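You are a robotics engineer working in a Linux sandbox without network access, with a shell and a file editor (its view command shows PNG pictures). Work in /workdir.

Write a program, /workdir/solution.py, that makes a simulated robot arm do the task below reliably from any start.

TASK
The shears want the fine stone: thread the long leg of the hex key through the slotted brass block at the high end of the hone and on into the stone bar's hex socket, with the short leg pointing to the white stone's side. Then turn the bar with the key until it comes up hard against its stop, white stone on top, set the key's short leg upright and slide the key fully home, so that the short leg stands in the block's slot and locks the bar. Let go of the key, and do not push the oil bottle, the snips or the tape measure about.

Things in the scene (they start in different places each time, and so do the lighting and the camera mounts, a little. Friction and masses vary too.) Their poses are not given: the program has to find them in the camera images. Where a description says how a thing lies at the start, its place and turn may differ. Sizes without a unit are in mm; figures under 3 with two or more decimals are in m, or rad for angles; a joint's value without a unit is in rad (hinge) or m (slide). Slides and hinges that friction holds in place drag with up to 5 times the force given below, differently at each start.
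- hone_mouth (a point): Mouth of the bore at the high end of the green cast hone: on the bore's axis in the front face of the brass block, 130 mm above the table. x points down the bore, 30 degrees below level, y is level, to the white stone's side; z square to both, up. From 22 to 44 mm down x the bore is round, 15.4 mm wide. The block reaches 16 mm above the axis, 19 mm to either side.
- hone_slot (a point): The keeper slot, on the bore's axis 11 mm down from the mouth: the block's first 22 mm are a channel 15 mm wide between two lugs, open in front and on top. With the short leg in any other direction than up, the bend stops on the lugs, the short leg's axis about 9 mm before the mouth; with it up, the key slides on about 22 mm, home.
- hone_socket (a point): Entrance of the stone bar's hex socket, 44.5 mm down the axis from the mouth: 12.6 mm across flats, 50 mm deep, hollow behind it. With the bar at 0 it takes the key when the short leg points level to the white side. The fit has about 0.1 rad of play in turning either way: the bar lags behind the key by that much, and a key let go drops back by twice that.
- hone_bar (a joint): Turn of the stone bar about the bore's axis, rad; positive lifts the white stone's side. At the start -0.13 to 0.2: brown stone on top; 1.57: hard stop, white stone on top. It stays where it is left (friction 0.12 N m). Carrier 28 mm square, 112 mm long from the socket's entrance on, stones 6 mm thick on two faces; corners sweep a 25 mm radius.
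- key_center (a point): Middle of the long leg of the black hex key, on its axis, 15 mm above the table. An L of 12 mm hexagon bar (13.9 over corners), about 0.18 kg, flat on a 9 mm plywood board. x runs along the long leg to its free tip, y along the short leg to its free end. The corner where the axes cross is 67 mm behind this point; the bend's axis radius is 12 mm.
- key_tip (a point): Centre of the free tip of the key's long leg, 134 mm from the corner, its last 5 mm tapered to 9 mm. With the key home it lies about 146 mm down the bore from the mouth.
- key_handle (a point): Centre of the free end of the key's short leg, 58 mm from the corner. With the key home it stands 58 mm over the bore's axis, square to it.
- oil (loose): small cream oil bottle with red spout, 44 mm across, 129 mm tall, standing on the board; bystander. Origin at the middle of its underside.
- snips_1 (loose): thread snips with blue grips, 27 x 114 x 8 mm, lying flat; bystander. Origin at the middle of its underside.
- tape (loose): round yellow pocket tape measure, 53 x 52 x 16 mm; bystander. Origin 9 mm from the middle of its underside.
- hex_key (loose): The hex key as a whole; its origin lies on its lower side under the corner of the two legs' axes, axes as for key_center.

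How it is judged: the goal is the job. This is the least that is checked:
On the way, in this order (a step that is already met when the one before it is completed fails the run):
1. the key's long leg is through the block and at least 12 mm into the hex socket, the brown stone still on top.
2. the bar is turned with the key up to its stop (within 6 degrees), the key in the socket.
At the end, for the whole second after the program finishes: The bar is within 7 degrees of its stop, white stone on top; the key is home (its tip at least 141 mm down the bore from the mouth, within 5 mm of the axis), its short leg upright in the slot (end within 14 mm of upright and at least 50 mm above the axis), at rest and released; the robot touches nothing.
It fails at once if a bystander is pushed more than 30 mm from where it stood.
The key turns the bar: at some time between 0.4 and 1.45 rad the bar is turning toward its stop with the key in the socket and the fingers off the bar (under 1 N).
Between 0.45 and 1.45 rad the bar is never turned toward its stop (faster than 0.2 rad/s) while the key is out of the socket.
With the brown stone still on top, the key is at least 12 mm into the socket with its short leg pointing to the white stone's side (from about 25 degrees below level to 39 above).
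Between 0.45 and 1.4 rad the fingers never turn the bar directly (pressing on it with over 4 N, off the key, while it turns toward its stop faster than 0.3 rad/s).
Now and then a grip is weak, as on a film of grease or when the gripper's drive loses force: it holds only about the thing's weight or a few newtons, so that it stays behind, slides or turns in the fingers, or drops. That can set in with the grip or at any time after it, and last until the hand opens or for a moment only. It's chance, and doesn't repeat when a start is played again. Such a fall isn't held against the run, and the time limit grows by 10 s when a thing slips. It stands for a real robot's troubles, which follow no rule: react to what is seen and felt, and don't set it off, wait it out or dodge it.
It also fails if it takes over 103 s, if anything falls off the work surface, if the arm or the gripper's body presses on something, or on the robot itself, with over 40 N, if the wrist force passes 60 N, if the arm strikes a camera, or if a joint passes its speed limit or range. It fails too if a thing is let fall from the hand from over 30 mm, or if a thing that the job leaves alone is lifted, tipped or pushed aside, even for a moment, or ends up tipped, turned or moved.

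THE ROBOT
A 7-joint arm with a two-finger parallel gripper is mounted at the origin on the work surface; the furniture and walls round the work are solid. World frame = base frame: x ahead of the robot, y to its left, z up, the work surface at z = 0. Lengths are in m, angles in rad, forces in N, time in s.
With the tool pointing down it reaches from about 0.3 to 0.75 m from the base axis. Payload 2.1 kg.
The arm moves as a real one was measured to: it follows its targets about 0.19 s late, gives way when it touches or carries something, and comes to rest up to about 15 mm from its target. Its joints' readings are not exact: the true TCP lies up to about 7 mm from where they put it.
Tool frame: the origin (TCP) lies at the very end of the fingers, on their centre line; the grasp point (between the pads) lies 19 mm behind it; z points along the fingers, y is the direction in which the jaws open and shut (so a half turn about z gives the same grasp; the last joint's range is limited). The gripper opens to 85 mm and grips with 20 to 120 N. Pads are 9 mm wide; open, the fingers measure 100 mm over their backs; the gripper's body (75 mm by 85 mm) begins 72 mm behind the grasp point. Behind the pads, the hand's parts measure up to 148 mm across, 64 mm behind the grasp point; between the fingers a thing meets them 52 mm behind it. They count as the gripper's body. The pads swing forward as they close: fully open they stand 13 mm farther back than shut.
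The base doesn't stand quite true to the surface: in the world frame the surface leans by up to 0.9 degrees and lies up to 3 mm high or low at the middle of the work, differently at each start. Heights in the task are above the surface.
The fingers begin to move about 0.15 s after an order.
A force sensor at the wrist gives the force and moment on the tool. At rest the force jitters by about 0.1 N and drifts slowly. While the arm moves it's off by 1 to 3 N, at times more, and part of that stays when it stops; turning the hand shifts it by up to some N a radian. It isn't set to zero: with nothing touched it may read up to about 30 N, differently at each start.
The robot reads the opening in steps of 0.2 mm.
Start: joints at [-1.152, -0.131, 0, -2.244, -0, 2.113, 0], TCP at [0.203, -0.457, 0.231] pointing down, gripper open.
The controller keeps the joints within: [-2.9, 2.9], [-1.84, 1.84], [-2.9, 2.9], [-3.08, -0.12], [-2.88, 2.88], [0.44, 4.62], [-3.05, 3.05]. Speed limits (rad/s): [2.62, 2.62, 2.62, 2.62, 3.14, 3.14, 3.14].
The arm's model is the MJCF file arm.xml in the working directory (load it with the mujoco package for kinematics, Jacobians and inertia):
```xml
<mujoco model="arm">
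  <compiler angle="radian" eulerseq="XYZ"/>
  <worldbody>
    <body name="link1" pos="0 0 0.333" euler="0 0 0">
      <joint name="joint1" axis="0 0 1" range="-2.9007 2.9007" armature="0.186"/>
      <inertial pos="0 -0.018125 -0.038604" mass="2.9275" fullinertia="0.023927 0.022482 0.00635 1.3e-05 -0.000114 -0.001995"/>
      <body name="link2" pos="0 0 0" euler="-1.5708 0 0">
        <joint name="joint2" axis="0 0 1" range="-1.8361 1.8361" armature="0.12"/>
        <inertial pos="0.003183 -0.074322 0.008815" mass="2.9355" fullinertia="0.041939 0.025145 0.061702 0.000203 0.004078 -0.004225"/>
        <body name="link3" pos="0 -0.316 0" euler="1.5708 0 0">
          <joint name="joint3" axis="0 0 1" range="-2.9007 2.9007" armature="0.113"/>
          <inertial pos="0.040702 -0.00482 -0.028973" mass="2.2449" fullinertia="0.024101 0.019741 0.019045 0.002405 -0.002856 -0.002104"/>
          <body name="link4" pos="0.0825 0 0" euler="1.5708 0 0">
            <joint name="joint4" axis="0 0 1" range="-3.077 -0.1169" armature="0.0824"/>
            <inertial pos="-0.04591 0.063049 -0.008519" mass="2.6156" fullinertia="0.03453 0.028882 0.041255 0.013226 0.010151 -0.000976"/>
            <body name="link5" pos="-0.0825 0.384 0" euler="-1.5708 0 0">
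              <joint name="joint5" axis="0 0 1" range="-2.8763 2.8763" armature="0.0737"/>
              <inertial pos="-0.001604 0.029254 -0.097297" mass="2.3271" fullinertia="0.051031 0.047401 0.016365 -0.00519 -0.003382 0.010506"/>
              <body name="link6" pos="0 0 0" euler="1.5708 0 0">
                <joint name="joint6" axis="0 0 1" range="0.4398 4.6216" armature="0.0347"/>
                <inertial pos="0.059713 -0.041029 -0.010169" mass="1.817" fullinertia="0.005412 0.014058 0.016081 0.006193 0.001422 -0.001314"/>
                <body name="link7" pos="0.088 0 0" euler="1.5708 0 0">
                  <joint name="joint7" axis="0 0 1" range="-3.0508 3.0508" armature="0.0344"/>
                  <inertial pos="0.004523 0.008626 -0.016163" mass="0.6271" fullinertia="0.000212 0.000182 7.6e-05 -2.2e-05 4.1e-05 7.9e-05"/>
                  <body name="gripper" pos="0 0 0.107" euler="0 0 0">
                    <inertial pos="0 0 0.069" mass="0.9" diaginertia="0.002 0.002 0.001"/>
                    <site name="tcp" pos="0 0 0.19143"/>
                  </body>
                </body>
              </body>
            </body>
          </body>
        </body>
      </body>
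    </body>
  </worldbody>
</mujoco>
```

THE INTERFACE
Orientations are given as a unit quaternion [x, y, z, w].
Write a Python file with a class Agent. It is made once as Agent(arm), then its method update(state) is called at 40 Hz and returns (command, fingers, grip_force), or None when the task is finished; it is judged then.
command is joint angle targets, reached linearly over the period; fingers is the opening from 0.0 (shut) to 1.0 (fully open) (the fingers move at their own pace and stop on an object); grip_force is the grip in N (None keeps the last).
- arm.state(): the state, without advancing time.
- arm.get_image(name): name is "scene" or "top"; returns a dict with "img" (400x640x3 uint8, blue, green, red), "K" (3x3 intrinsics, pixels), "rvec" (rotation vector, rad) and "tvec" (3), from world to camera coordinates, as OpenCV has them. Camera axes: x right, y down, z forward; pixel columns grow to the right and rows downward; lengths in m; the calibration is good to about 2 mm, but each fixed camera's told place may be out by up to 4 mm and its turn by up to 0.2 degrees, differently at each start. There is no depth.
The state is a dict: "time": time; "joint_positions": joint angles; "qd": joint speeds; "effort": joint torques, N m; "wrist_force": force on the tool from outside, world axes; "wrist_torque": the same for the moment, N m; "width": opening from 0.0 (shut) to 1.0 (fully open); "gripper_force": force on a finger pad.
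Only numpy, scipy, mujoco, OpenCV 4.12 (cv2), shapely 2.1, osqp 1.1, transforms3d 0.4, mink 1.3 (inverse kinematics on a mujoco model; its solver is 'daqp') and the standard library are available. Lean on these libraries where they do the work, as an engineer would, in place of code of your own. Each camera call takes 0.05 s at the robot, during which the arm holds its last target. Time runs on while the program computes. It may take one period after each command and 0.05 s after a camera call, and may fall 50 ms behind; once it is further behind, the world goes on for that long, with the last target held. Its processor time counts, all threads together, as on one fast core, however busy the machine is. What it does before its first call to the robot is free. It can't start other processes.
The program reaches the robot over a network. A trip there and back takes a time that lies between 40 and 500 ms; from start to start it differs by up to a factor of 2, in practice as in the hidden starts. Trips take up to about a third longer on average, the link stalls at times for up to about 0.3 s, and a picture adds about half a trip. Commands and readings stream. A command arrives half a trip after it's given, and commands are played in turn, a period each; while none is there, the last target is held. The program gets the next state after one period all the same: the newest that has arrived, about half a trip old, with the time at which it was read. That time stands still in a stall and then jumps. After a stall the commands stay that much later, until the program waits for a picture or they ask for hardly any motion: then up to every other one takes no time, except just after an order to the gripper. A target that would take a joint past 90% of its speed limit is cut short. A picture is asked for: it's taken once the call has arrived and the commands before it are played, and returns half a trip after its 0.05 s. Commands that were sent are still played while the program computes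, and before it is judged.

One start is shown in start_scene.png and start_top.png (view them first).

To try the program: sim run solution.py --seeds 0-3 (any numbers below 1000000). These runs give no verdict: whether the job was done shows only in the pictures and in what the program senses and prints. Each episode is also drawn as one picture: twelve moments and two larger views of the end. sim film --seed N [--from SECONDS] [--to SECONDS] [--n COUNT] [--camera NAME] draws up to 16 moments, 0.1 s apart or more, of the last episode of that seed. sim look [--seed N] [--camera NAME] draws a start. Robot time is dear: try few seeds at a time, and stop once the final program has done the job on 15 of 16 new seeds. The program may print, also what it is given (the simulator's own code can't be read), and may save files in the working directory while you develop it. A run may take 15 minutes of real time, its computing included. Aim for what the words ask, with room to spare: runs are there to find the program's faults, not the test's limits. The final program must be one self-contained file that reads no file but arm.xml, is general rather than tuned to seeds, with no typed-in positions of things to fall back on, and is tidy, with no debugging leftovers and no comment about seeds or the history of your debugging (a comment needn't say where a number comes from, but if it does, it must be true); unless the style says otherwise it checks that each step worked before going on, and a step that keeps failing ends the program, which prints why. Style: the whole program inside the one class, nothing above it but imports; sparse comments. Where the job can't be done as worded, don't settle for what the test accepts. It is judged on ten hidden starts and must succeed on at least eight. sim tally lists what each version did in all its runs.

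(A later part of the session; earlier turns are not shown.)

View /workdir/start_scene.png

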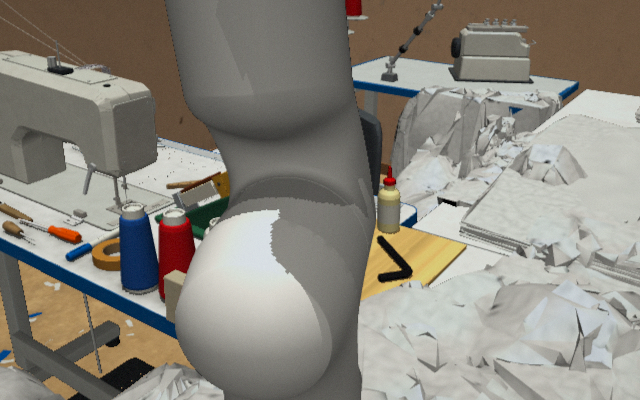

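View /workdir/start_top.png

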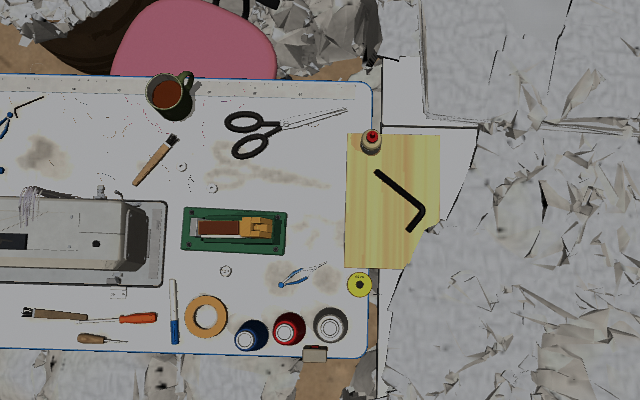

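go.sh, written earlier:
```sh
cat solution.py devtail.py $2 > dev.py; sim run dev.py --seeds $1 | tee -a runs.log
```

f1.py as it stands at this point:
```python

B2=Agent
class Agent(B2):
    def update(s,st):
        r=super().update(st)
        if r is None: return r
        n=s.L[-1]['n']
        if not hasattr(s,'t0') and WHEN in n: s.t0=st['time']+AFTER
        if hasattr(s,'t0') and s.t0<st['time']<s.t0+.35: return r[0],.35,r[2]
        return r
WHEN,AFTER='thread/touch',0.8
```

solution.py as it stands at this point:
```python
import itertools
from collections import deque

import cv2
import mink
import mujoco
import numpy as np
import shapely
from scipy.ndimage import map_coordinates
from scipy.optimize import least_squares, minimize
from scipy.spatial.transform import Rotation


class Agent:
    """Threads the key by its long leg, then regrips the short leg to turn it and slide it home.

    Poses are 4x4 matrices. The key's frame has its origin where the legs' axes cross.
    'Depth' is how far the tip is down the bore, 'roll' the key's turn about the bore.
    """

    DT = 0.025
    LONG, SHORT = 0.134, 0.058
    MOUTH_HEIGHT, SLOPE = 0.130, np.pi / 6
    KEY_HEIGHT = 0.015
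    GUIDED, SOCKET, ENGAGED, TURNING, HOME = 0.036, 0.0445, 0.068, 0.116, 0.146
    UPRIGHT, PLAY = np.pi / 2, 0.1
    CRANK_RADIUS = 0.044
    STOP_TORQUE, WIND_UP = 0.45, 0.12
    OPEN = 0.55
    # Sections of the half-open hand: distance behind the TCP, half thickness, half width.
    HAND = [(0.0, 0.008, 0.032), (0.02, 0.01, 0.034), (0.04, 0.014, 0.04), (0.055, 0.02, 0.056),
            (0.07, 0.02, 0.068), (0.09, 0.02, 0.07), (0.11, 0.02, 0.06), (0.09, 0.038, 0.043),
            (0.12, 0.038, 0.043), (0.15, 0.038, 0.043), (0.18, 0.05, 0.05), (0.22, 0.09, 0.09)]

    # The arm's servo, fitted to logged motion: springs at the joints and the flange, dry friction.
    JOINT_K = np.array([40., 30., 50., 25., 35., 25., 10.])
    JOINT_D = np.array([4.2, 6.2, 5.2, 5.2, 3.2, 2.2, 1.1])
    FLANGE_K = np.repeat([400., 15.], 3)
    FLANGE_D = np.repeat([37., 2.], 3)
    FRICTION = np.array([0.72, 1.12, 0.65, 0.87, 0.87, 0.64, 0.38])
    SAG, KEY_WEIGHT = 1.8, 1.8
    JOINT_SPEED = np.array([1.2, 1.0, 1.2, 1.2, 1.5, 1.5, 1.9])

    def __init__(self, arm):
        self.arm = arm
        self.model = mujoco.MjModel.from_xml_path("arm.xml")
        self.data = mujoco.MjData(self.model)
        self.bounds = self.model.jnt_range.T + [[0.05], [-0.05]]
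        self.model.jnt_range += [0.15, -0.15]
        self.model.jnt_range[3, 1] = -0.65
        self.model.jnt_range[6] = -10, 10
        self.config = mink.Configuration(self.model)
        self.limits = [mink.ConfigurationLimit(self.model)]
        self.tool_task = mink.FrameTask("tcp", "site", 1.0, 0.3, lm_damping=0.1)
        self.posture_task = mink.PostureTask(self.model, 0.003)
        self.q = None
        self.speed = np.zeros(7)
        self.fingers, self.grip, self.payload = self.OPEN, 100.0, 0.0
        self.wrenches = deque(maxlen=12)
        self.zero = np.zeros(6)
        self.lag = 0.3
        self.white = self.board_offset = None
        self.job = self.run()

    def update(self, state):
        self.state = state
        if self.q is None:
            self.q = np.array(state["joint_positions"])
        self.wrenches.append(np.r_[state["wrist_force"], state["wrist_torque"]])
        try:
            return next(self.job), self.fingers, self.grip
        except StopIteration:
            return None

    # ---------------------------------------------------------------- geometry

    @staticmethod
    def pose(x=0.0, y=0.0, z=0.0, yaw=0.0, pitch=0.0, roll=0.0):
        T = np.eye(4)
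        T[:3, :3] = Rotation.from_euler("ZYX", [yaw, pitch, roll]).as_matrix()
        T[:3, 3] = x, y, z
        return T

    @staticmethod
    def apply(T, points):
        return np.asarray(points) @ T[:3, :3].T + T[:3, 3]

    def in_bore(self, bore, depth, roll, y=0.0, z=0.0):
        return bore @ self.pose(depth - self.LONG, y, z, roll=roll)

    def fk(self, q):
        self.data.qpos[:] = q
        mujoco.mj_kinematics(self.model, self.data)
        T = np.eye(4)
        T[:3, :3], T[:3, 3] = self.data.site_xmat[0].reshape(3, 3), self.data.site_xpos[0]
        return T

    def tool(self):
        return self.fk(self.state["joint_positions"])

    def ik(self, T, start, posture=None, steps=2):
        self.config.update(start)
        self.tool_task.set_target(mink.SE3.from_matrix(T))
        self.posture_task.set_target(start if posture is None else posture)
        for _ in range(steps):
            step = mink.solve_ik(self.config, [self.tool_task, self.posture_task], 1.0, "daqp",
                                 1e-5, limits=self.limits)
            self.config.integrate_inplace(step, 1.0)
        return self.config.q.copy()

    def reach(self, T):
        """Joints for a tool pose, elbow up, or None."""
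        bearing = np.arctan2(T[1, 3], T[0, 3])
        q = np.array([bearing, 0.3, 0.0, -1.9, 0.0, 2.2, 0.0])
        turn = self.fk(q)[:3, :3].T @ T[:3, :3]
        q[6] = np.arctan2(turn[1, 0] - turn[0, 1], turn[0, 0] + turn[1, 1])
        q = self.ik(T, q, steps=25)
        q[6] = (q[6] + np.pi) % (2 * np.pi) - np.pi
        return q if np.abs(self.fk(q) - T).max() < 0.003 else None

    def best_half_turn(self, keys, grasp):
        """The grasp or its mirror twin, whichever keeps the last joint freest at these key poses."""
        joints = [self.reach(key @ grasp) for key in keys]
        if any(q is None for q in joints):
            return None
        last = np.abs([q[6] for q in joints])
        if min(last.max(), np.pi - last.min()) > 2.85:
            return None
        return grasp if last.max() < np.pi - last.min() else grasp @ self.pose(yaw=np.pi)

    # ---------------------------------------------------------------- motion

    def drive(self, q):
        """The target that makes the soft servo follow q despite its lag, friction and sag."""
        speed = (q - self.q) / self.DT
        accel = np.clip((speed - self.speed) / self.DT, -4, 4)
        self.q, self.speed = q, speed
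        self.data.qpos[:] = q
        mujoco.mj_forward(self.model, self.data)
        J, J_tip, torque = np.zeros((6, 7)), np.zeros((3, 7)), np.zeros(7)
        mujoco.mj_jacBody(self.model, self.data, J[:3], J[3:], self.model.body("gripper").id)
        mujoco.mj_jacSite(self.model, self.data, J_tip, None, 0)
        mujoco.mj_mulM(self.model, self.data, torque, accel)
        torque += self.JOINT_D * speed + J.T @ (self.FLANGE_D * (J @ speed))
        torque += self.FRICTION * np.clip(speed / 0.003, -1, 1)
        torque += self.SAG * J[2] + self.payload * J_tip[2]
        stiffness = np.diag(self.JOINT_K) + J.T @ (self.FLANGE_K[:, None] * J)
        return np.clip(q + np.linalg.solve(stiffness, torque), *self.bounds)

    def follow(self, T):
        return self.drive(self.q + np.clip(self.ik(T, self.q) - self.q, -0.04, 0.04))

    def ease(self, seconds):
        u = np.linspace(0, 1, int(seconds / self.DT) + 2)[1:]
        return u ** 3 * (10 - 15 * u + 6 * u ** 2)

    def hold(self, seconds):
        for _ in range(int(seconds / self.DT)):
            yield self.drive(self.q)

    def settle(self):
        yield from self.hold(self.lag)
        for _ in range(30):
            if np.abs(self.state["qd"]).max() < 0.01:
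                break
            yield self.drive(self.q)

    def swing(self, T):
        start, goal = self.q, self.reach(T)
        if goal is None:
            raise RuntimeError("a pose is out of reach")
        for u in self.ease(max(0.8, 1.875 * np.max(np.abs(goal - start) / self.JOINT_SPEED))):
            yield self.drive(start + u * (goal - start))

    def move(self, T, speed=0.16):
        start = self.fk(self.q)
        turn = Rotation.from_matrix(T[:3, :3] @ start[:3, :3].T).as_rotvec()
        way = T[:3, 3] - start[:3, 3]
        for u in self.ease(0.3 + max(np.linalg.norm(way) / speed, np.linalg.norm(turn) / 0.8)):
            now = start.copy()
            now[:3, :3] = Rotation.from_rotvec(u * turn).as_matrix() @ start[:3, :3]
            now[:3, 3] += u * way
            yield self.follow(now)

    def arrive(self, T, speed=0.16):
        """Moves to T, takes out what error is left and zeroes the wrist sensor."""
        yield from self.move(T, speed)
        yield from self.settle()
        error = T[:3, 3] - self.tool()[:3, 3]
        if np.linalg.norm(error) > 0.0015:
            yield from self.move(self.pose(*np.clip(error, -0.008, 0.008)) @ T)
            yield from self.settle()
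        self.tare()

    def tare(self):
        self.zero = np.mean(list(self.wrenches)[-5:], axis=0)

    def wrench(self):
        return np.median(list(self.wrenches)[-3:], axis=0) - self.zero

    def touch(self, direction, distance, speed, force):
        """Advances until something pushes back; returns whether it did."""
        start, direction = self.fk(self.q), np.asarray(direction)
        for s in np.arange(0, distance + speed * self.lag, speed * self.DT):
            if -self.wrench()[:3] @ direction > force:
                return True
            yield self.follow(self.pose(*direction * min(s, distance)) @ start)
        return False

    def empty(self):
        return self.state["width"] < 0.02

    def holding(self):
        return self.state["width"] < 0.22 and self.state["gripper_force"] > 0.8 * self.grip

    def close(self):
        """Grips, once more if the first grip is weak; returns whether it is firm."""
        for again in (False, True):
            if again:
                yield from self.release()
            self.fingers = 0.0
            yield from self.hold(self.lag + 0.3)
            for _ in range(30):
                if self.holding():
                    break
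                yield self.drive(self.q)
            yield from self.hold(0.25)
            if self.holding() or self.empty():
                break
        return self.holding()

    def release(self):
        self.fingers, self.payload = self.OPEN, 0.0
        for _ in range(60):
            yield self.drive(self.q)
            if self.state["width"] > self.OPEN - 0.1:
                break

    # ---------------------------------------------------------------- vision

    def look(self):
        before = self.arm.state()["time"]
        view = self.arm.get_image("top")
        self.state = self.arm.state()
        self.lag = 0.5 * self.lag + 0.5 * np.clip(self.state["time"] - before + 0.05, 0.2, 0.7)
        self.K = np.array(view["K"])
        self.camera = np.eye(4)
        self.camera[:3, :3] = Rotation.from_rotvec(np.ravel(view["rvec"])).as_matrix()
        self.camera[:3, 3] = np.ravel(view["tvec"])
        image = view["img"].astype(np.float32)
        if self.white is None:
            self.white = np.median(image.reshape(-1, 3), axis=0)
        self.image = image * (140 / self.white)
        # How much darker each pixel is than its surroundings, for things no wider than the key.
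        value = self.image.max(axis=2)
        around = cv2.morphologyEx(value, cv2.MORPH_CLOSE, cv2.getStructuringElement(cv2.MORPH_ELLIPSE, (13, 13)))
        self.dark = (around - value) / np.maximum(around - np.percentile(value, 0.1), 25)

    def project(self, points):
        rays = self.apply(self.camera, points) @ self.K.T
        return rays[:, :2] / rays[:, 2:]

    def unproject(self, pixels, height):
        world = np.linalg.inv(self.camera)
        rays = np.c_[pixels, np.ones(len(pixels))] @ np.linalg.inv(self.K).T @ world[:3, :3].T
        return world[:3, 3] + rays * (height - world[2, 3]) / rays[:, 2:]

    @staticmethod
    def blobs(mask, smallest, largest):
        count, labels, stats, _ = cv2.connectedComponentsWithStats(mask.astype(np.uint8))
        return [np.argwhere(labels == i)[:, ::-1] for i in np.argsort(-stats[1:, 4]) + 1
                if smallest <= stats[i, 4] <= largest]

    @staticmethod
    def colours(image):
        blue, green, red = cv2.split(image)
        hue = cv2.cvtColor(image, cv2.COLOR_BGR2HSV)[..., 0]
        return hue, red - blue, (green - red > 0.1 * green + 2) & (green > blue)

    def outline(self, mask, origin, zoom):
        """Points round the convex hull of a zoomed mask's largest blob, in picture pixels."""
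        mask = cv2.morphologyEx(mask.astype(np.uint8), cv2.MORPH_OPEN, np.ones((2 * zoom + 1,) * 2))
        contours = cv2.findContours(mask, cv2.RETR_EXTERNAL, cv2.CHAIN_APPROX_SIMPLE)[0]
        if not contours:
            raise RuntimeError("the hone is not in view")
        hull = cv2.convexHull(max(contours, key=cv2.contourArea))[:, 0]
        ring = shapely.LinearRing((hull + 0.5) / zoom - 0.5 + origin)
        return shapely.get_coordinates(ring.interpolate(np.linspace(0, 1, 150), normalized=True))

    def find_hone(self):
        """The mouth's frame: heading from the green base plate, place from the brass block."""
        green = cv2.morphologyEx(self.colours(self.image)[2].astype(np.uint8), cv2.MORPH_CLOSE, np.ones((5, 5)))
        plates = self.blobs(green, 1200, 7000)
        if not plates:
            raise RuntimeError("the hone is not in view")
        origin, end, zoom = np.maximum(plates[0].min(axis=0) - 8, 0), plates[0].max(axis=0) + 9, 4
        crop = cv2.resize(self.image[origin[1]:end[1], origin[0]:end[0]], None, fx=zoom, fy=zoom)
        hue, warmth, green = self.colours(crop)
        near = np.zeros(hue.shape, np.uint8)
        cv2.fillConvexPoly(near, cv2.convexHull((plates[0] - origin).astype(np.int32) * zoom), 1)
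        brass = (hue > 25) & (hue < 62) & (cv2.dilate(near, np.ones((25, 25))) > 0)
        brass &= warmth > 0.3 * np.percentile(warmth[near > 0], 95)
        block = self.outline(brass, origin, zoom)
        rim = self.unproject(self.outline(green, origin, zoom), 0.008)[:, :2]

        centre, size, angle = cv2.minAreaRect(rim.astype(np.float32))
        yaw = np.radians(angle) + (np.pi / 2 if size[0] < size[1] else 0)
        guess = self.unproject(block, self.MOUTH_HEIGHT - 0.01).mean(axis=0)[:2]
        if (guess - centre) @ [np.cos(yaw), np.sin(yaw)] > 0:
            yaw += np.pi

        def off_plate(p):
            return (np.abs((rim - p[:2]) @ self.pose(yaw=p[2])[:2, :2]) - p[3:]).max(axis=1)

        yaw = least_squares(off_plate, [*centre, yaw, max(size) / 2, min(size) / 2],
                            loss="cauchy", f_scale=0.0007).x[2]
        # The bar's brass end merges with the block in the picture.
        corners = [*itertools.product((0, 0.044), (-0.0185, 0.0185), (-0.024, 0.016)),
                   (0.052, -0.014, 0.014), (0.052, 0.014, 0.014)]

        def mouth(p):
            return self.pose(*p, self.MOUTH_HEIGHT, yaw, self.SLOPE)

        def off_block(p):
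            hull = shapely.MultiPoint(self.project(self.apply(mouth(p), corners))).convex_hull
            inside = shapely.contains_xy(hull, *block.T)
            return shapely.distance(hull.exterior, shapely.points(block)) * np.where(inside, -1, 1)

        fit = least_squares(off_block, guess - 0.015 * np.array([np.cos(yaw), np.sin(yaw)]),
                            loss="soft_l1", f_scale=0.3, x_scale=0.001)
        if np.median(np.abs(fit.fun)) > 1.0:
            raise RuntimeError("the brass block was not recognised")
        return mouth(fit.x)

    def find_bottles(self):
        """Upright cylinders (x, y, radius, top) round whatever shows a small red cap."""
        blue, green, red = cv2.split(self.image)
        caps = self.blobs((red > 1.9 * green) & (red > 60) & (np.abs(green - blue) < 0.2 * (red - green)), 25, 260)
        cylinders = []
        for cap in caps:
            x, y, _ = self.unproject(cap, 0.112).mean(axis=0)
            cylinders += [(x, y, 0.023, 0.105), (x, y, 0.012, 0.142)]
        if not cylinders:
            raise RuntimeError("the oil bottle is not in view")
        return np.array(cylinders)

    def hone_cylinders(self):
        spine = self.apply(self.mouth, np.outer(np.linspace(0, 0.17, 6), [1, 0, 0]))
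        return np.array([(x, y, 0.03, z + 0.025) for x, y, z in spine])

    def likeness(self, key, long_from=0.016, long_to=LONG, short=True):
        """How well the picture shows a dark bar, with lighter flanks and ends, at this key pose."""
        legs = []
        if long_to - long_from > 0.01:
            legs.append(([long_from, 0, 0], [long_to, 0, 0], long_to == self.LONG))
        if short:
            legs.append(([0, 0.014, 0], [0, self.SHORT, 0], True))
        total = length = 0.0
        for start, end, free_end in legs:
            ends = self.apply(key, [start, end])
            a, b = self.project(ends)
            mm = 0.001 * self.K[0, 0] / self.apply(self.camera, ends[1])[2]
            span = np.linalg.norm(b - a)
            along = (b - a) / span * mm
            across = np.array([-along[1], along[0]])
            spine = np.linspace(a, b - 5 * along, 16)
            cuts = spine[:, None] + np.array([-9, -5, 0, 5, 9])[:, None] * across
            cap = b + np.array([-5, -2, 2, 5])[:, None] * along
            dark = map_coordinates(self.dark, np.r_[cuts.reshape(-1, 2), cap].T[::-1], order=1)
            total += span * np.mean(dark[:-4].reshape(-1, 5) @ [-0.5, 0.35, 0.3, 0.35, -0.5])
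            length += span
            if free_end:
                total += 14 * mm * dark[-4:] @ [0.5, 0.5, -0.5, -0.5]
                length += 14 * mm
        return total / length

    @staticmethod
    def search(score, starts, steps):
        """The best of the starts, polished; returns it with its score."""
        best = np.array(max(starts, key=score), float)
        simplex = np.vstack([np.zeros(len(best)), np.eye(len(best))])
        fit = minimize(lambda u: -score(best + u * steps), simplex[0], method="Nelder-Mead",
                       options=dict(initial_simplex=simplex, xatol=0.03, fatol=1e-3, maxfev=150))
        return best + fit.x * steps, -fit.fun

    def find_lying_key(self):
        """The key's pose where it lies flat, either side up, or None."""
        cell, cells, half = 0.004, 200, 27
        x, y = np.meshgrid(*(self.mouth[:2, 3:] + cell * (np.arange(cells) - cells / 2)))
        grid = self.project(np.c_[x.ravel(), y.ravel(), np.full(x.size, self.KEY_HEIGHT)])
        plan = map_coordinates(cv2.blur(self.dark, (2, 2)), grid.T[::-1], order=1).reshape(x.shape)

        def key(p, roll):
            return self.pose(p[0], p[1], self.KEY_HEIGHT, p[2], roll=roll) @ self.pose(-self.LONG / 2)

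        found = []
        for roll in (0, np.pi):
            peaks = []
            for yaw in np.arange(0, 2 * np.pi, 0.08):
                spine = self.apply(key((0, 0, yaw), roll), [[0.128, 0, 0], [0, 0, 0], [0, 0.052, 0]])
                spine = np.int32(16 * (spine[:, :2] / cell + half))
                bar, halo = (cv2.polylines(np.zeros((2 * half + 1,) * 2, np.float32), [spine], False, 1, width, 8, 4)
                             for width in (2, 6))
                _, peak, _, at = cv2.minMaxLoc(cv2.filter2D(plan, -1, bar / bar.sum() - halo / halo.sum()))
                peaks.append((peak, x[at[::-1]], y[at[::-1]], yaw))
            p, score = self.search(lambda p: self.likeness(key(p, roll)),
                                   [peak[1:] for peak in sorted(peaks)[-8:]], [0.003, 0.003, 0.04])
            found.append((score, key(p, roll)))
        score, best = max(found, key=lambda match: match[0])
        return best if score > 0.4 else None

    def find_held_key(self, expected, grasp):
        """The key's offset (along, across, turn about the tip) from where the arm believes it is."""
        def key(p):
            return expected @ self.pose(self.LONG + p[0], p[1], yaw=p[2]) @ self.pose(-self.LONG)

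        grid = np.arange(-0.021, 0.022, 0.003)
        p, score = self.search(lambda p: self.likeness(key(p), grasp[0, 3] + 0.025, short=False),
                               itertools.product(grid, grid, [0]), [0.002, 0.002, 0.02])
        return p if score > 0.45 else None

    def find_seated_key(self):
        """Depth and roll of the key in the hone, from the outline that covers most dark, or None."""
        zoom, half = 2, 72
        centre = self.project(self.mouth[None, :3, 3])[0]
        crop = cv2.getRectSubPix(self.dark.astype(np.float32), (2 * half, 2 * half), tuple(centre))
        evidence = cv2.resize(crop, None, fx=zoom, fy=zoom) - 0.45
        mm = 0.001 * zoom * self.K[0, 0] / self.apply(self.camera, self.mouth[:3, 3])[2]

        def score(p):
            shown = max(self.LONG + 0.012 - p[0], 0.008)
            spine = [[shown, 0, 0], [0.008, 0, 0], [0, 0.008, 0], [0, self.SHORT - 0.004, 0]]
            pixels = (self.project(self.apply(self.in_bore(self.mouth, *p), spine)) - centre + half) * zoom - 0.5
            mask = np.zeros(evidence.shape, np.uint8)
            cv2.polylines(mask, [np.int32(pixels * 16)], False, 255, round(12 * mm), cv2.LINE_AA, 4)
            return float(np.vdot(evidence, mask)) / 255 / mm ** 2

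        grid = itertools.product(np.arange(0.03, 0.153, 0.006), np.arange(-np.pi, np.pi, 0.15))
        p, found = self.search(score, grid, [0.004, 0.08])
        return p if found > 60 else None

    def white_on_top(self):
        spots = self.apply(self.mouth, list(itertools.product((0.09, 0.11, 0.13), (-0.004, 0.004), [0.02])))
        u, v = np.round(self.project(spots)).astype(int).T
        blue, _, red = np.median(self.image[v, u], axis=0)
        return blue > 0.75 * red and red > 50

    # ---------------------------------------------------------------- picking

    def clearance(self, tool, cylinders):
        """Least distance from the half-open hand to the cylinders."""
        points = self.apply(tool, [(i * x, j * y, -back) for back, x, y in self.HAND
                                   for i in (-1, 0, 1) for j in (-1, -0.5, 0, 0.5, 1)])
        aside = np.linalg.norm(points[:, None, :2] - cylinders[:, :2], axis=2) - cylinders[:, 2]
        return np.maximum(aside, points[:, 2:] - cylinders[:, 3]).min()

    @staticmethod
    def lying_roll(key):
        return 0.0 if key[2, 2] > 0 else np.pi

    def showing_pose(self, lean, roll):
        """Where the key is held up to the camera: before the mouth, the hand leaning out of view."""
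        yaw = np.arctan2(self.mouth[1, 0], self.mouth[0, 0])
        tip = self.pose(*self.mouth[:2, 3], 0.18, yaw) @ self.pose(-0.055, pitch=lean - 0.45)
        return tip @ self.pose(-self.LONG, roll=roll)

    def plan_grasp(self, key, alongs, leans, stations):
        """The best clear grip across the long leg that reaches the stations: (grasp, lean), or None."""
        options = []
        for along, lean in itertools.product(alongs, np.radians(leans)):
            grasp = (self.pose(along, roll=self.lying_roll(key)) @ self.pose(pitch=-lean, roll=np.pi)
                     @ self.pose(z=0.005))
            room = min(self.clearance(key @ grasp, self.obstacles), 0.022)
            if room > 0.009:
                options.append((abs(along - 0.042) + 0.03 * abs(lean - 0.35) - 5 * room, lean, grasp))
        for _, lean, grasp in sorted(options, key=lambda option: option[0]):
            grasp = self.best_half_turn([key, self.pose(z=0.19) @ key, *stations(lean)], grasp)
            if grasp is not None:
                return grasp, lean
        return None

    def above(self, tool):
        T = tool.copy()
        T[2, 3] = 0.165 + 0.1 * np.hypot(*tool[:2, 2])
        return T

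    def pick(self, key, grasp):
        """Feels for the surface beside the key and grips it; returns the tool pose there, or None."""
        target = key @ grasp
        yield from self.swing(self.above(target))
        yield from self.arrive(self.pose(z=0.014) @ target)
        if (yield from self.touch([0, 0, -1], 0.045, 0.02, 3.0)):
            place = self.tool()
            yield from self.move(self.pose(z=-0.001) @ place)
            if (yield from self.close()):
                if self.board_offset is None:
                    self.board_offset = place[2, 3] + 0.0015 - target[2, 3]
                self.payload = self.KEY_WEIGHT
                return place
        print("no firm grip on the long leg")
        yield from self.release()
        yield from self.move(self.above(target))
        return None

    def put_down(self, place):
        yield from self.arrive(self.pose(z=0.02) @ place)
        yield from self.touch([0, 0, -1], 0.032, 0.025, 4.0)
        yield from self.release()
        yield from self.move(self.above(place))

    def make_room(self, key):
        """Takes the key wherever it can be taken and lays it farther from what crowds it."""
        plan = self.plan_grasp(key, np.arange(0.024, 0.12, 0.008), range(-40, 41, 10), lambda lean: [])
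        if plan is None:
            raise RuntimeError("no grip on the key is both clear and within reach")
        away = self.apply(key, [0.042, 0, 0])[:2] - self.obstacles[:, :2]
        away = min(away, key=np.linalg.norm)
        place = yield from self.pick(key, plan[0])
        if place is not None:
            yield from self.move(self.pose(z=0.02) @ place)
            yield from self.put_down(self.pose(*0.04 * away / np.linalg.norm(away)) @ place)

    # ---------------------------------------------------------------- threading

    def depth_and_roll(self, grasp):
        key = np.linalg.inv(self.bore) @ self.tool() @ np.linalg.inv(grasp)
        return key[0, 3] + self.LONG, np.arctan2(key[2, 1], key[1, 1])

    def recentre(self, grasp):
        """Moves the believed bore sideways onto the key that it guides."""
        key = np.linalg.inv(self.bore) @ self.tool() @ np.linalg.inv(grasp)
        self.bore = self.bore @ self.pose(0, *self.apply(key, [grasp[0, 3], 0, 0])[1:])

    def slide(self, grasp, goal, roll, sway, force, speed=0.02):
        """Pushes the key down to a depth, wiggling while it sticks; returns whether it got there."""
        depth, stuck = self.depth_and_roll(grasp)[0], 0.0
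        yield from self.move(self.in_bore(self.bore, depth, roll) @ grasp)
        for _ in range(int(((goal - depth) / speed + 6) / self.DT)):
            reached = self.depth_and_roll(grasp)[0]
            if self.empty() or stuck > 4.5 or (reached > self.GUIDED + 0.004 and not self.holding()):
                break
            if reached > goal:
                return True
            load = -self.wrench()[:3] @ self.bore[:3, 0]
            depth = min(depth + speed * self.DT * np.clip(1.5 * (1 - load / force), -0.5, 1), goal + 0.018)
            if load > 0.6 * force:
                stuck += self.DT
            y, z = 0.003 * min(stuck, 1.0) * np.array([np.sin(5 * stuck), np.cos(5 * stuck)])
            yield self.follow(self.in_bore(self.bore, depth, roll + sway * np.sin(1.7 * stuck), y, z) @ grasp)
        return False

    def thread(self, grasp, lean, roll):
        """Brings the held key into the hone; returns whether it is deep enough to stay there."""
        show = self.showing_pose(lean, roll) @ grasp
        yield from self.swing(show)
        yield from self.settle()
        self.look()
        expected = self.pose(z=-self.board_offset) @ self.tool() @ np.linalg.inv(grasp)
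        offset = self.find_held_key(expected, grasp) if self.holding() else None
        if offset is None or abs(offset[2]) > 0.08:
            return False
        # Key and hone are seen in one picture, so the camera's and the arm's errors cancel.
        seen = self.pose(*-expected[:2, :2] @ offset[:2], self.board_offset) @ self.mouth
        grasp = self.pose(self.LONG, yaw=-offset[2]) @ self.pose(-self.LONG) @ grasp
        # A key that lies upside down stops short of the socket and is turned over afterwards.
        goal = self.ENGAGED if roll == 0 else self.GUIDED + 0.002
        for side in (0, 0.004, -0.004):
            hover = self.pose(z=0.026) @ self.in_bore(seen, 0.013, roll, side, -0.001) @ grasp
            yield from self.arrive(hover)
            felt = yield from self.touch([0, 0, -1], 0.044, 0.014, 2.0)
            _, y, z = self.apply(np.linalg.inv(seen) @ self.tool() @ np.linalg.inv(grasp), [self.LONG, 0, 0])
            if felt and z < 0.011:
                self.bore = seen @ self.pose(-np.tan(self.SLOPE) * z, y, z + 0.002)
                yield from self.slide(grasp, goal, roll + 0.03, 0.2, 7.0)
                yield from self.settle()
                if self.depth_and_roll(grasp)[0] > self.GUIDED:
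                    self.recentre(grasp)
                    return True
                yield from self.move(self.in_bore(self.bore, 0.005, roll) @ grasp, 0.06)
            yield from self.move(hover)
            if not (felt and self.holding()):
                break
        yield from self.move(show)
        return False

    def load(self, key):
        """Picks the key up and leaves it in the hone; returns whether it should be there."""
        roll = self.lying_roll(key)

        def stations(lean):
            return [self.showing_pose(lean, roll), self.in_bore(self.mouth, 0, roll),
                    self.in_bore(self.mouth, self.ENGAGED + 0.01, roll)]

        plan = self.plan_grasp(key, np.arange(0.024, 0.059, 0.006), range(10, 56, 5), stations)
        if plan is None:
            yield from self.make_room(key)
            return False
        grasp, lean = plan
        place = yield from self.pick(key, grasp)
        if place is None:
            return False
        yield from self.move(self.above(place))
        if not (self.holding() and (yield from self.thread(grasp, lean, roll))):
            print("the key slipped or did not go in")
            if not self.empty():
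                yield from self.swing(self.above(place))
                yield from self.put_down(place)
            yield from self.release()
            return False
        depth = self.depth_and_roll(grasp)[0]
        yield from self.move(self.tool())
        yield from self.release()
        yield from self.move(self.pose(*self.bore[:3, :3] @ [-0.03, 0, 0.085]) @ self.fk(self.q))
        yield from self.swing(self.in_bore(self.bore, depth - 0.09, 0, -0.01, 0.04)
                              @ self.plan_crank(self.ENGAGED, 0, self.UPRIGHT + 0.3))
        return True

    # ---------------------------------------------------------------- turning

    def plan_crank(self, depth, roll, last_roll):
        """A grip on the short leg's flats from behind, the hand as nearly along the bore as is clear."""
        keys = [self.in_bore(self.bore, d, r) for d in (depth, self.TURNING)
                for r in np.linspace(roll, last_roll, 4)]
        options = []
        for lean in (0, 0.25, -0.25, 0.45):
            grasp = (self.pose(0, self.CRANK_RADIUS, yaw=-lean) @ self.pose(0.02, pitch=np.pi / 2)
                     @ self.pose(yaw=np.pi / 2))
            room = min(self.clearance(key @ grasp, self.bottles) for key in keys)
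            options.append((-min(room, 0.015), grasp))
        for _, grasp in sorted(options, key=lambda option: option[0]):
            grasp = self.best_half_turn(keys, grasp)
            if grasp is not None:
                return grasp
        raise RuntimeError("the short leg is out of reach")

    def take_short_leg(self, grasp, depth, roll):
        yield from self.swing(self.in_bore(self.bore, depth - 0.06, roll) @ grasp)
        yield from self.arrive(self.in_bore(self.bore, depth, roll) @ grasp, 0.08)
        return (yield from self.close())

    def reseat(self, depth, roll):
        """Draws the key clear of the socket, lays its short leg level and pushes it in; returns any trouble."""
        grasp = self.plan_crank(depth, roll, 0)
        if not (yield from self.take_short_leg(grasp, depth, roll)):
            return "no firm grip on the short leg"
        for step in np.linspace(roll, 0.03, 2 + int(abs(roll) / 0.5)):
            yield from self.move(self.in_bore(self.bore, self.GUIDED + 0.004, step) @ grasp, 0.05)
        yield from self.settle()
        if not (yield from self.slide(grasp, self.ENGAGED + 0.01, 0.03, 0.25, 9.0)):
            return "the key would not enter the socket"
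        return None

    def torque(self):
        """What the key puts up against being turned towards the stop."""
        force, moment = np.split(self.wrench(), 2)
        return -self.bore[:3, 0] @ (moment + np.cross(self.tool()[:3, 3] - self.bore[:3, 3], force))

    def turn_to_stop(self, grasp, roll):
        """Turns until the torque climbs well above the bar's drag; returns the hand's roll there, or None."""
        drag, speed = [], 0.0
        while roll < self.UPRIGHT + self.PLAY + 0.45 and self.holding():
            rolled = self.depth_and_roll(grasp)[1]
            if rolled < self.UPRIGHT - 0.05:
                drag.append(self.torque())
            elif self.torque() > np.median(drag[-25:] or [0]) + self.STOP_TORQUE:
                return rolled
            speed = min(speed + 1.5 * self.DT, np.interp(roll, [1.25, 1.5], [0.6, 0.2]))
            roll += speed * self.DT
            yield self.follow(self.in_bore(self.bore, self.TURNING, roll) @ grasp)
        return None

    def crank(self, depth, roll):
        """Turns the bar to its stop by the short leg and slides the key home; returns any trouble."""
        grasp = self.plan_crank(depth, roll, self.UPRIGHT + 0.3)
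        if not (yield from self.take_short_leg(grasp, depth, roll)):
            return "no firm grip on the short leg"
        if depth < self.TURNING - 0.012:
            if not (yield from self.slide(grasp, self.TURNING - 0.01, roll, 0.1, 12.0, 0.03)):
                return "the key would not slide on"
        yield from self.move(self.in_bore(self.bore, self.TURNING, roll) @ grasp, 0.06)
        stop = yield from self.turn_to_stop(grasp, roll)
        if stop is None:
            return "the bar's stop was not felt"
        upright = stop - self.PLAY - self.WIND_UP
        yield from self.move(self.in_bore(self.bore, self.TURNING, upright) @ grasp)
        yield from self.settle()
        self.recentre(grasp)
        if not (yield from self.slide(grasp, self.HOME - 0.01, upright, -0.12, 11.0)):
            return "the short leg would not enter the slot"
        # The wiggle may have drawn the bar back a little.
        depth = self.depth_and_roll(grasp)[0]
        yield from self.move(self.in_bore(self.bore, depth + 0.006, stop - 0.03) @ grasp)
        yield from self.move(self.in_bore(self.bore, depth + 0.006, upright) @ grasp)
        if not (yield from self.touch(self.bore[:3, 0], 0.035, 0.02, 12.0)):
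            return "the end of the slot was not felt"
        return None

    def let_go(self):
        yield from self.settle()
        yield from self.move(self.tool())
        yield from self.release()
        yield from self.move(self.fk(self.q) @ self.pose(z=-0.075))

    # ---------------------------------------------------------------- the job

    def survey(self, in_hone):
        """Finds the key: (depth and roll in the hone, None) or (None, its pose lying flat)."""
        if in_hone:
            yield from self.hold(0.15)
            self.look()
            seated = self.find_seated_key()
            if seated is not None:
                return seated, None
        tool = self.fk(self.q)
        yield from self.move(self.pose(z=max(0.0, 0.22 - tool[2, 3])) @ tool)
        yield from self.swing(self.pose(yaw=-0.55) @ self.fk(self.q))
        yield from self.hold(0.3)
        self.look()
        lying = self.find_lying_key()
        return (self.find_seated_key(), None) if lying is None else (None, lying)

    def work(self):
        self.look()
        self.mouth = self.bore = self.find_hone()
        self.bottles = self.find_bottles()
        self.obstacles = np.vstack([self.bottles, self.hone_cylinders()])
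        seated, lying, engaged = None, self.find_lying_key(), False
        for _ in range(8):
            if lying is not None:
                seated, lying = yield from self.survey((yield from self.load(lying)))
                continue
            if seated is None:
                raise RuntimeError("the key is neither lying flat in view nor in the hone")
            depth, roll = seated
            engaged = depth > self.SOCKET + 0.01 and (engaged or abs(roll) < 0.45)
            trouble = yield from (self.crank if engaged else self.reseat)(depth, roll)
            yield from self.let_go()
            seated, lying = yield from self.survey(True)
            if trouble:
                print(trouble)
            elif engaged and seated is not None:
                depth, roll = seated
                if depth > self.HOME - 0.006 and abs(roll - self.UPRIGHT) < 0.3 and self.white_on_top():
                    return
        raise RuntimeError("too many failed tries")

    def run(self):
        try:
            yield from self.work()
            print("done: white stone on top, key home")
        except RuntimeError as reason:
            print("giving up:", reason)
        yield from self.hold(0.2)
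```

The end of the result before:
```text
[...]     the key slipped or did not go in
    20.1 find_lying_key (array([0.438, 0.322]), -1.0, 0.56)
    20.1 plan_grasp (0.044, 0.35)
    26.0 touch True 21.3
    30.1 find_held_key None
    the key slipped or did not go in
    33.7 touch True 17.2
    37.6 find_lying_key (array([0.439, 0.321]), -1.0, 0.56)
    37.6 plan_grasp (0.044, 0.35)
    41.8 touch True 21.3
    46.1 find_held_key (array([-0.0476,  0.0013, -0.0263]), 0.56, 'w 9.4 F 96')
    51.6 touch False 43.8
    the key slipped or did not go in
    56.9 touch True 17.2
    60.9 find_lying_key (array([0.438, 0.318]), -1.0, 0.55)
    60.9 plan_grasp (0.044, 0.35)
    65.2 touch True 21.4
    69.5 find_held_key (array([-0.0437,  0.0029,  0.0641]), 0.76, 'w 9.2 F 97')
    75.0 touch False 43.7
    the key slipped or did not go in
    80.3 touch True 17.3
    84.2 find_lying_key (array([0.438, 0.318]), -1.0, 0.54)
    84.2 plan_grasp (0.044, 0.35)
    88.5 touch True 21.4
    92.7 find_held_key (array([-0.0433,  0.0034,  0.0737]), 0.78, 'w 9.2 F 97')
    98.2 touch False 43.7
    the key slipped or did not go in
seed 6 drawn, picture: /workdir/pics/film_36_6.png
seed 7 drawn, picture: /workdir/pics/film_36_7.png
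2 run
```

```bash
cd /workdir; sim film --seed 6 --from 10 --to 72 --n 16 --camera top; sim film --seed 7 --from 11 --to 46 --n 16 --camera top; ls -t pics | head -3
```

```text
picture: /workdir/pics/part_0_6.png
picture: /workdir/pics/part_1_7.png
part_1_7.png
part_0_6.png
film_36_7.png
```

View /workdir/pics/part_0_6.png

View /workdir/pics/part_1_7.png

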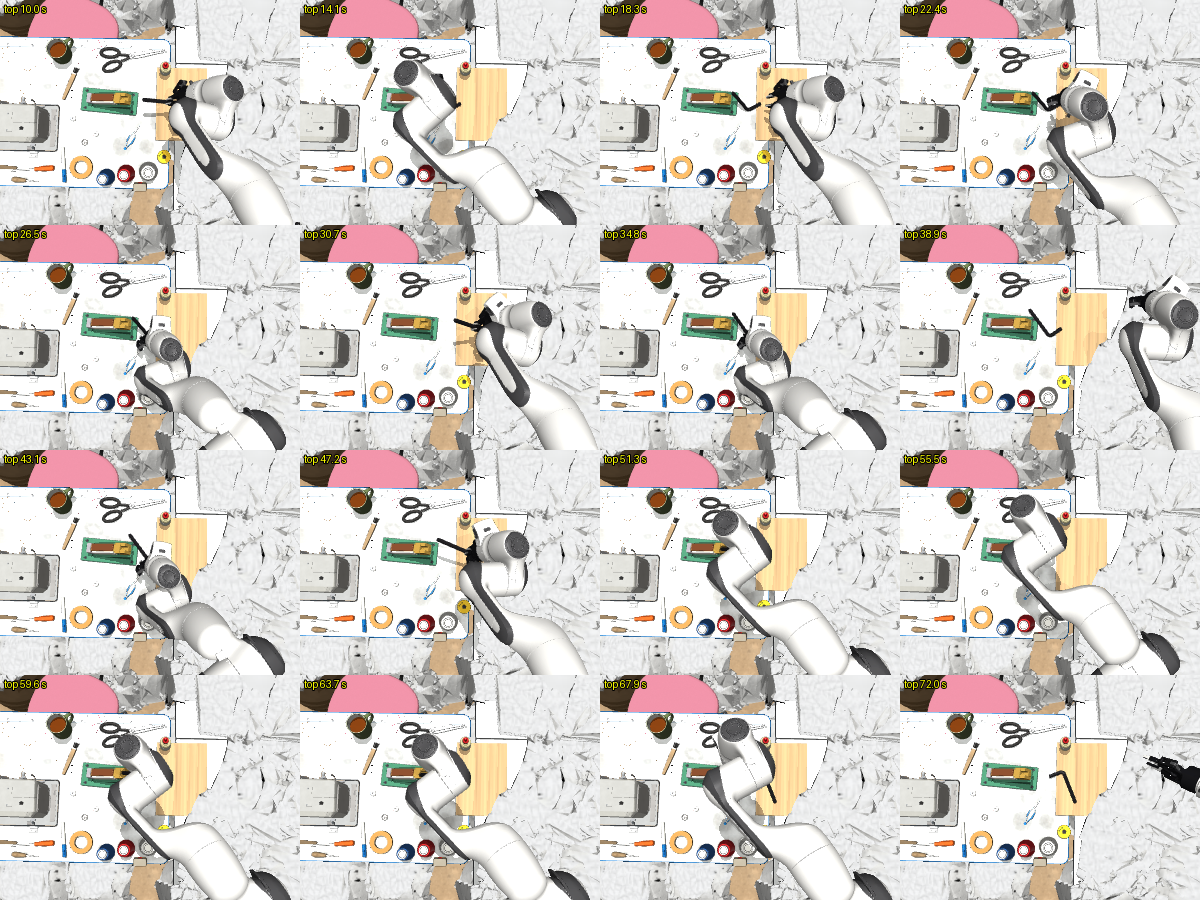

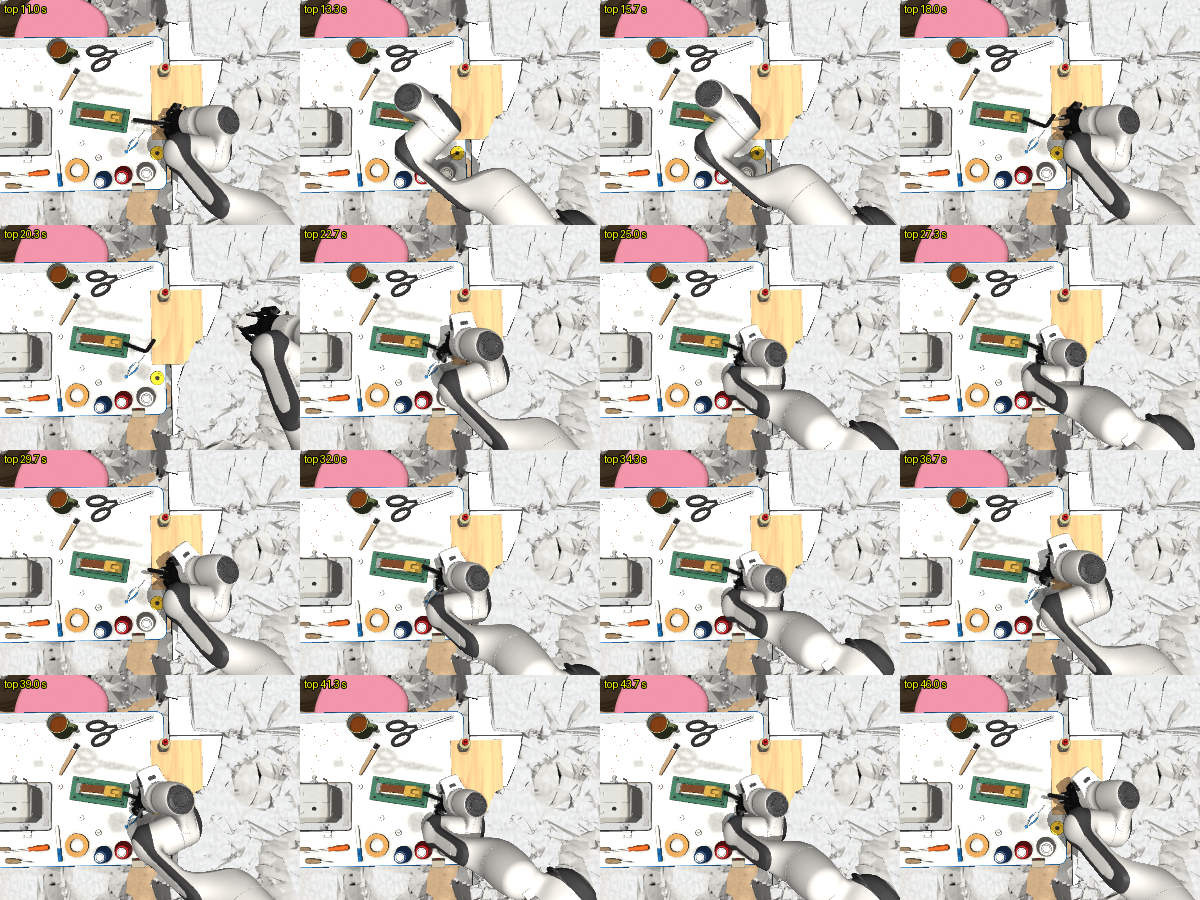

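```bash
cd /workdir; python - <<'E'
s=open('solution.py').read()
a=s.index('    def put_down');b=s.index('    # ---------------------------------------------------------------- threading')
s=s[:a]+'''    def put_down(self, place):
        yield from self.swing(self.above(place))
        yield from self.arrive(self.pose(z=0.03) @ place)
        yield from self.touch([0, 0, -1], 0.042, 0.03, 4.0)
        yield from self.release()
        yield from self.move(self.above(place))

    def free_place(self, roll, grasp):
        """A key pose near where it lay at the start, pointing at the hone, with room for key and hand."""
        heading = np.arctan2(self.mouth[1, 0], self.mouth[0, 0])
        next_grasp = self.long_grasp(0.042, 0.35, roll)
        outline = np.linspace([0, self.SHORT, 0], [0, 0, 0], 4), np.linspace([0, 0, 0], [self.LONG, 0, 0], 8)
        options = []
        for x, y, turn in itertools.product(np.linspace(-0.04, 0.04, 5), (-0.02, 0, 0.02), (0, 0.7, -0.7)):
            key = (self.pose(*self.berth + [x, y, 0], heading + turn, roll=roll) @ self.pose(-self.LONG / 2))
            room = min(self.distance(self.apply(key, np.vstack(outline)), self.obstacles) - 0.02, 0.025,
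                       *(self.clearance(key @ g, self.obstacles) for g in (grasp, next_grasp)))
            options.append((np.hypot(x, y) + 0.01 * abs(turn) - 5 * room, key))
        for _, key in sorted(options, key=lambda option: option[0]):
            if self.reach(key @ grasp) is not None:
                return key
        raise RuntimeError("there is no place to lay the key")

    def lay_out(self, key):
        """Takes a crowded or fallen key wherever it can be taken and lays it flat in the open."""
        plan = self.plan_grasp(key, np.arange(0.024, 0.12, 0.008), range(-40, 41, 10), lambda lean: [])
        if plan is None:
            raise RuntimeError("no grip on the key is both clear and within reach")
        goal = self.free_place(self.lying_roll(key), plan[0])
        place = yield from self.pick(key, plan[0])
        if place is not None:
            yield from self.move(self.above(place))
            yield from self.put_down(goal @ plan[0])

'''+s[b:]
a=s.index('    def clearance');b=s.index('    @staticmethod\n    def lying_roll')
s=s[:a]+'''    @staticmethod
    def distance(points, cylinders):
        aside = np.linalg.norm(points[:, None, :2] - cylinders[:, :2], axis=2) - cylinders[:, 2]
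        return np.maximum(aside, points[:, 2:] - cylinders[:, 3]).min()

    def clearance(self, tool, cylinders):
        points = [(i * x, j * y, -back) for back, x, y in self.HAND for i in (-1, 0, 1) for j in (-1, -0.5, 0, 0.5, 1)]
        return self.distance(self.apply(tool, points), cylinders)

    def long_grasp(self, along, lean, roll):
        return self.pose(along, roll=roll) @ self.pose(pitch=-lean, roll=np.pi) @ self.pose(z=0.005)

'''+s[b:]
s=s.replace('''            grasp = (self.pose(along, roll=self.lying_roll(key)) @ self.pose(pitch=-lean, roll=np.pi)
                     @ self.pose(z=0.005))
''','''            grasp = self.long_grasp(along, lean, self.lying_roll(key))
''')
s=s.replace('''        if plan is None:
            yield from self.make_room(key)
''','''        if plan is None or np.linalg.norm(self.apply(key, [self.LONG / 2, 0, 0]) - self.berth) > 0.07:
            yield from self.lay_out(key)
''')
s=s.replace('''                yield from self.swing(self.above(place))
                yield from self.put_down(place)
            yield from self.release()
''','''                yield from self.put_down(place)
            self.fingers, self.payload = self.OPEN, 0.0
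''')
s=s.replace('''        seated, lying, engaged = None, self.find_lying_key(), False
''','''        seated, lying, engaged = None, self.find_lying_key(), False
        if lying is None:
            raise RuntimeError("the key is not in view")
        self.berth = self.apply(lying, [self.LONG / 2, 0, 0])
''')
s=s.replace("if offset is None or abs(offset[2]) > 0.08:","if offset is None or abs(offset[0]) > 0.02 or abs(offset[2]) > 0.08:")
a=s.index("            if felt and z < 0.011:");b=s.index("    def load(")
s=s[:a]+'''            if felt and z < 0.011:
                self.bore = seen @ self.pose(-np.tan(self.SLOPE) * z, y, z + 0.002)
                if (yield from self.enter(grasp, roll)):
                    return True
            if self.empty():
                return False
            yield from self.move(hover)
            if not felt or z < 0.011:
                break
        yield from self.move(show)
        return False

'''+s[b:]
s=s.replace('''        # A key that lies upside down stops short of the socket and is turned over afterwards.
        goal = self.ENGAGED if roll == 0 else self.GUIDED + 0.002
''','')
s=s.replace('''    def thread(self''','''    def enter(self, grasp, roll):
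        """Slides the key in from the slot's floor, or out again if it gets too little way to stay."""
        # A key that lay upside down stops short of the socket and is turned over afterwards.
        goal = self.ENGAGED if roll == 0 else self.GUIDED + 0.002
        yield from self.slide(grasp, goal, roll + 0.03, 0.2, 7.0)
        yield from self.settle()
        if self.empty():
            return False
        depth = self.depth_and_roll(grasp)[0]
        captive = depth > self.GUIDED
        if captive and depth < self.ENGAGED and self.holding():
            rest = self.tool()
            yield from self.arrive(rest)
            captive = yield from self.touch(self.bore[:3, 2], 0.016, 0.02, 1.5)
            yield from self.move(rest)
            yield from self.settle()
        if captive:
            self.recentre(grasp)
        else:
            yield from self.move(self.in_bore(self.bore, 0.005, roll) @ grasp, 0.06)
        return captive

    def thread(self''')
s=s.replace("        for side in (0, 0.004, -0.004):\n","        # The tip is laid into the slot from above; if it lands on a lug, it is tried to either side.\n        for side in (0, 0.004, -0.004):\n")
open('solution.py','w').write(s)
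s=open('devtail.py').read()
s=s.replace("        if r is None:\n","        if st['time']>101: r=None\n        if r is None:\n")
open('devtail.py','w').write(s)
E
sed -i "s/>101: r=None/>110: r=None/" devtail.py; sh go.sh 6-7 f1.py
```

```text
seed 6: ran (20.01 s, 0.65 s of it while the program computed)
  peaks (forces smoothed over 0.04 s; joint_speed as a share of its limit): {'wrist_N': 5.82, 'joint_speed': 0.61}
  printed:
    0.2 find_lying_key (array([0.569, 0.288]), 1.0, 0.8)
    0.2 plan_grasp (0.043, 0.26)
    5.7 touch True 13.1
    10.4 find_held_key (array([-0.001 ,  0.0037, -0.003 ]), 0.87, 'w 5.2 F 101')
    15.9 touch False 38.9
    the key slipped or did not go in
    18.1 find_lying_key (array([0.514, 0.33 ]), -1.0, 0.58)
    18.1 plan_grasp None
    18.1 plan_grasp None
    giving up: no grip on the key is both clear and within reach
    log 3159542 board 0.0024 lag 0.29
seed 7: ran (95.3 s, 1.3 s of it while the program computed)
  peaks (forces smoothed over 0.04 s; joint_speed as a share of its limit): {'wrist_N': 16.7, 'joint_speed': 0.61}
  printed:
    0.2 find_lying_key (array([0.511, 0.291]), 1.0, 0.92)
    0.2 plan_grasp (0.044, 0.35)
    5.9 touch True 14.4
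    11.1 find_held_key (array([ 0.0019,  0.0045, -0.0027]), 0.71, 'w 6.1 F 99')
    14.9 touch True 17.4
    14.9 slide False 0.4s [0.015 0.009]
    the key slipped or did not go in
    17.6 find_lying_key (array([0.438, 0.317]), -1.0, 0.54)
    17.6 plan_grasp (0.044, 0.35)
    17.6 plan_grasp (0.042, 0.35)
    24.3 touch True 21.4
    30.7 touch True 28.5
    34.5 find_lying_key (array([0.467, 0.182]), -1.0, 0.89)
    34.5 plan_grasp (0.044, 0.35)
    38.4 touch True 15.1
    42.5 find_held_key (array([-0.0009, -0.0028,  0.0195]), 0.73, 'w 6.1 F 99')
    45.3 touch True 2.8
    47.0 touch True 4.0
    50.4 touch True 26.6
    50.4 slide True 2.0s [ 0.038 -3.11 ]
    54.1 touch True 7.1
    54.8 recentre [0.8 1.6] vs mouth [ 1.  -4.7  3.6] [ 0.043 -3.109]
    58.9 find_seated_key (array([ 0.046, -2.665]), 727.41)
    68.8 slide True 2.7s [0.078 0.168]
    74.0 find_seated_key (array([0.085, 0.067]), 538.62)
    80.2 slide True 1.3s [0.106 0.065]
    86.5 stop 1.787 0.91
    87.5 recentre [ 2.3 -7.3] vs mouth [ 1.  -2.4 -3.7] [0.116 1.569]
    87.5 slide True 1.6s [0.136 1.57 ]
    91.2 touch True 2.6
    93.6 find_seated_key (array([0.145, 1.557]), 222.13)
    done: white stone on top, key home
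    log 3193794 board 0.0011 lag 0.33
seed 6 drawn, picture: /workdir/pics/film_38_6.png
seed 7 drawn, picture: /workdir/pics/film_38_7.png
2 run
```

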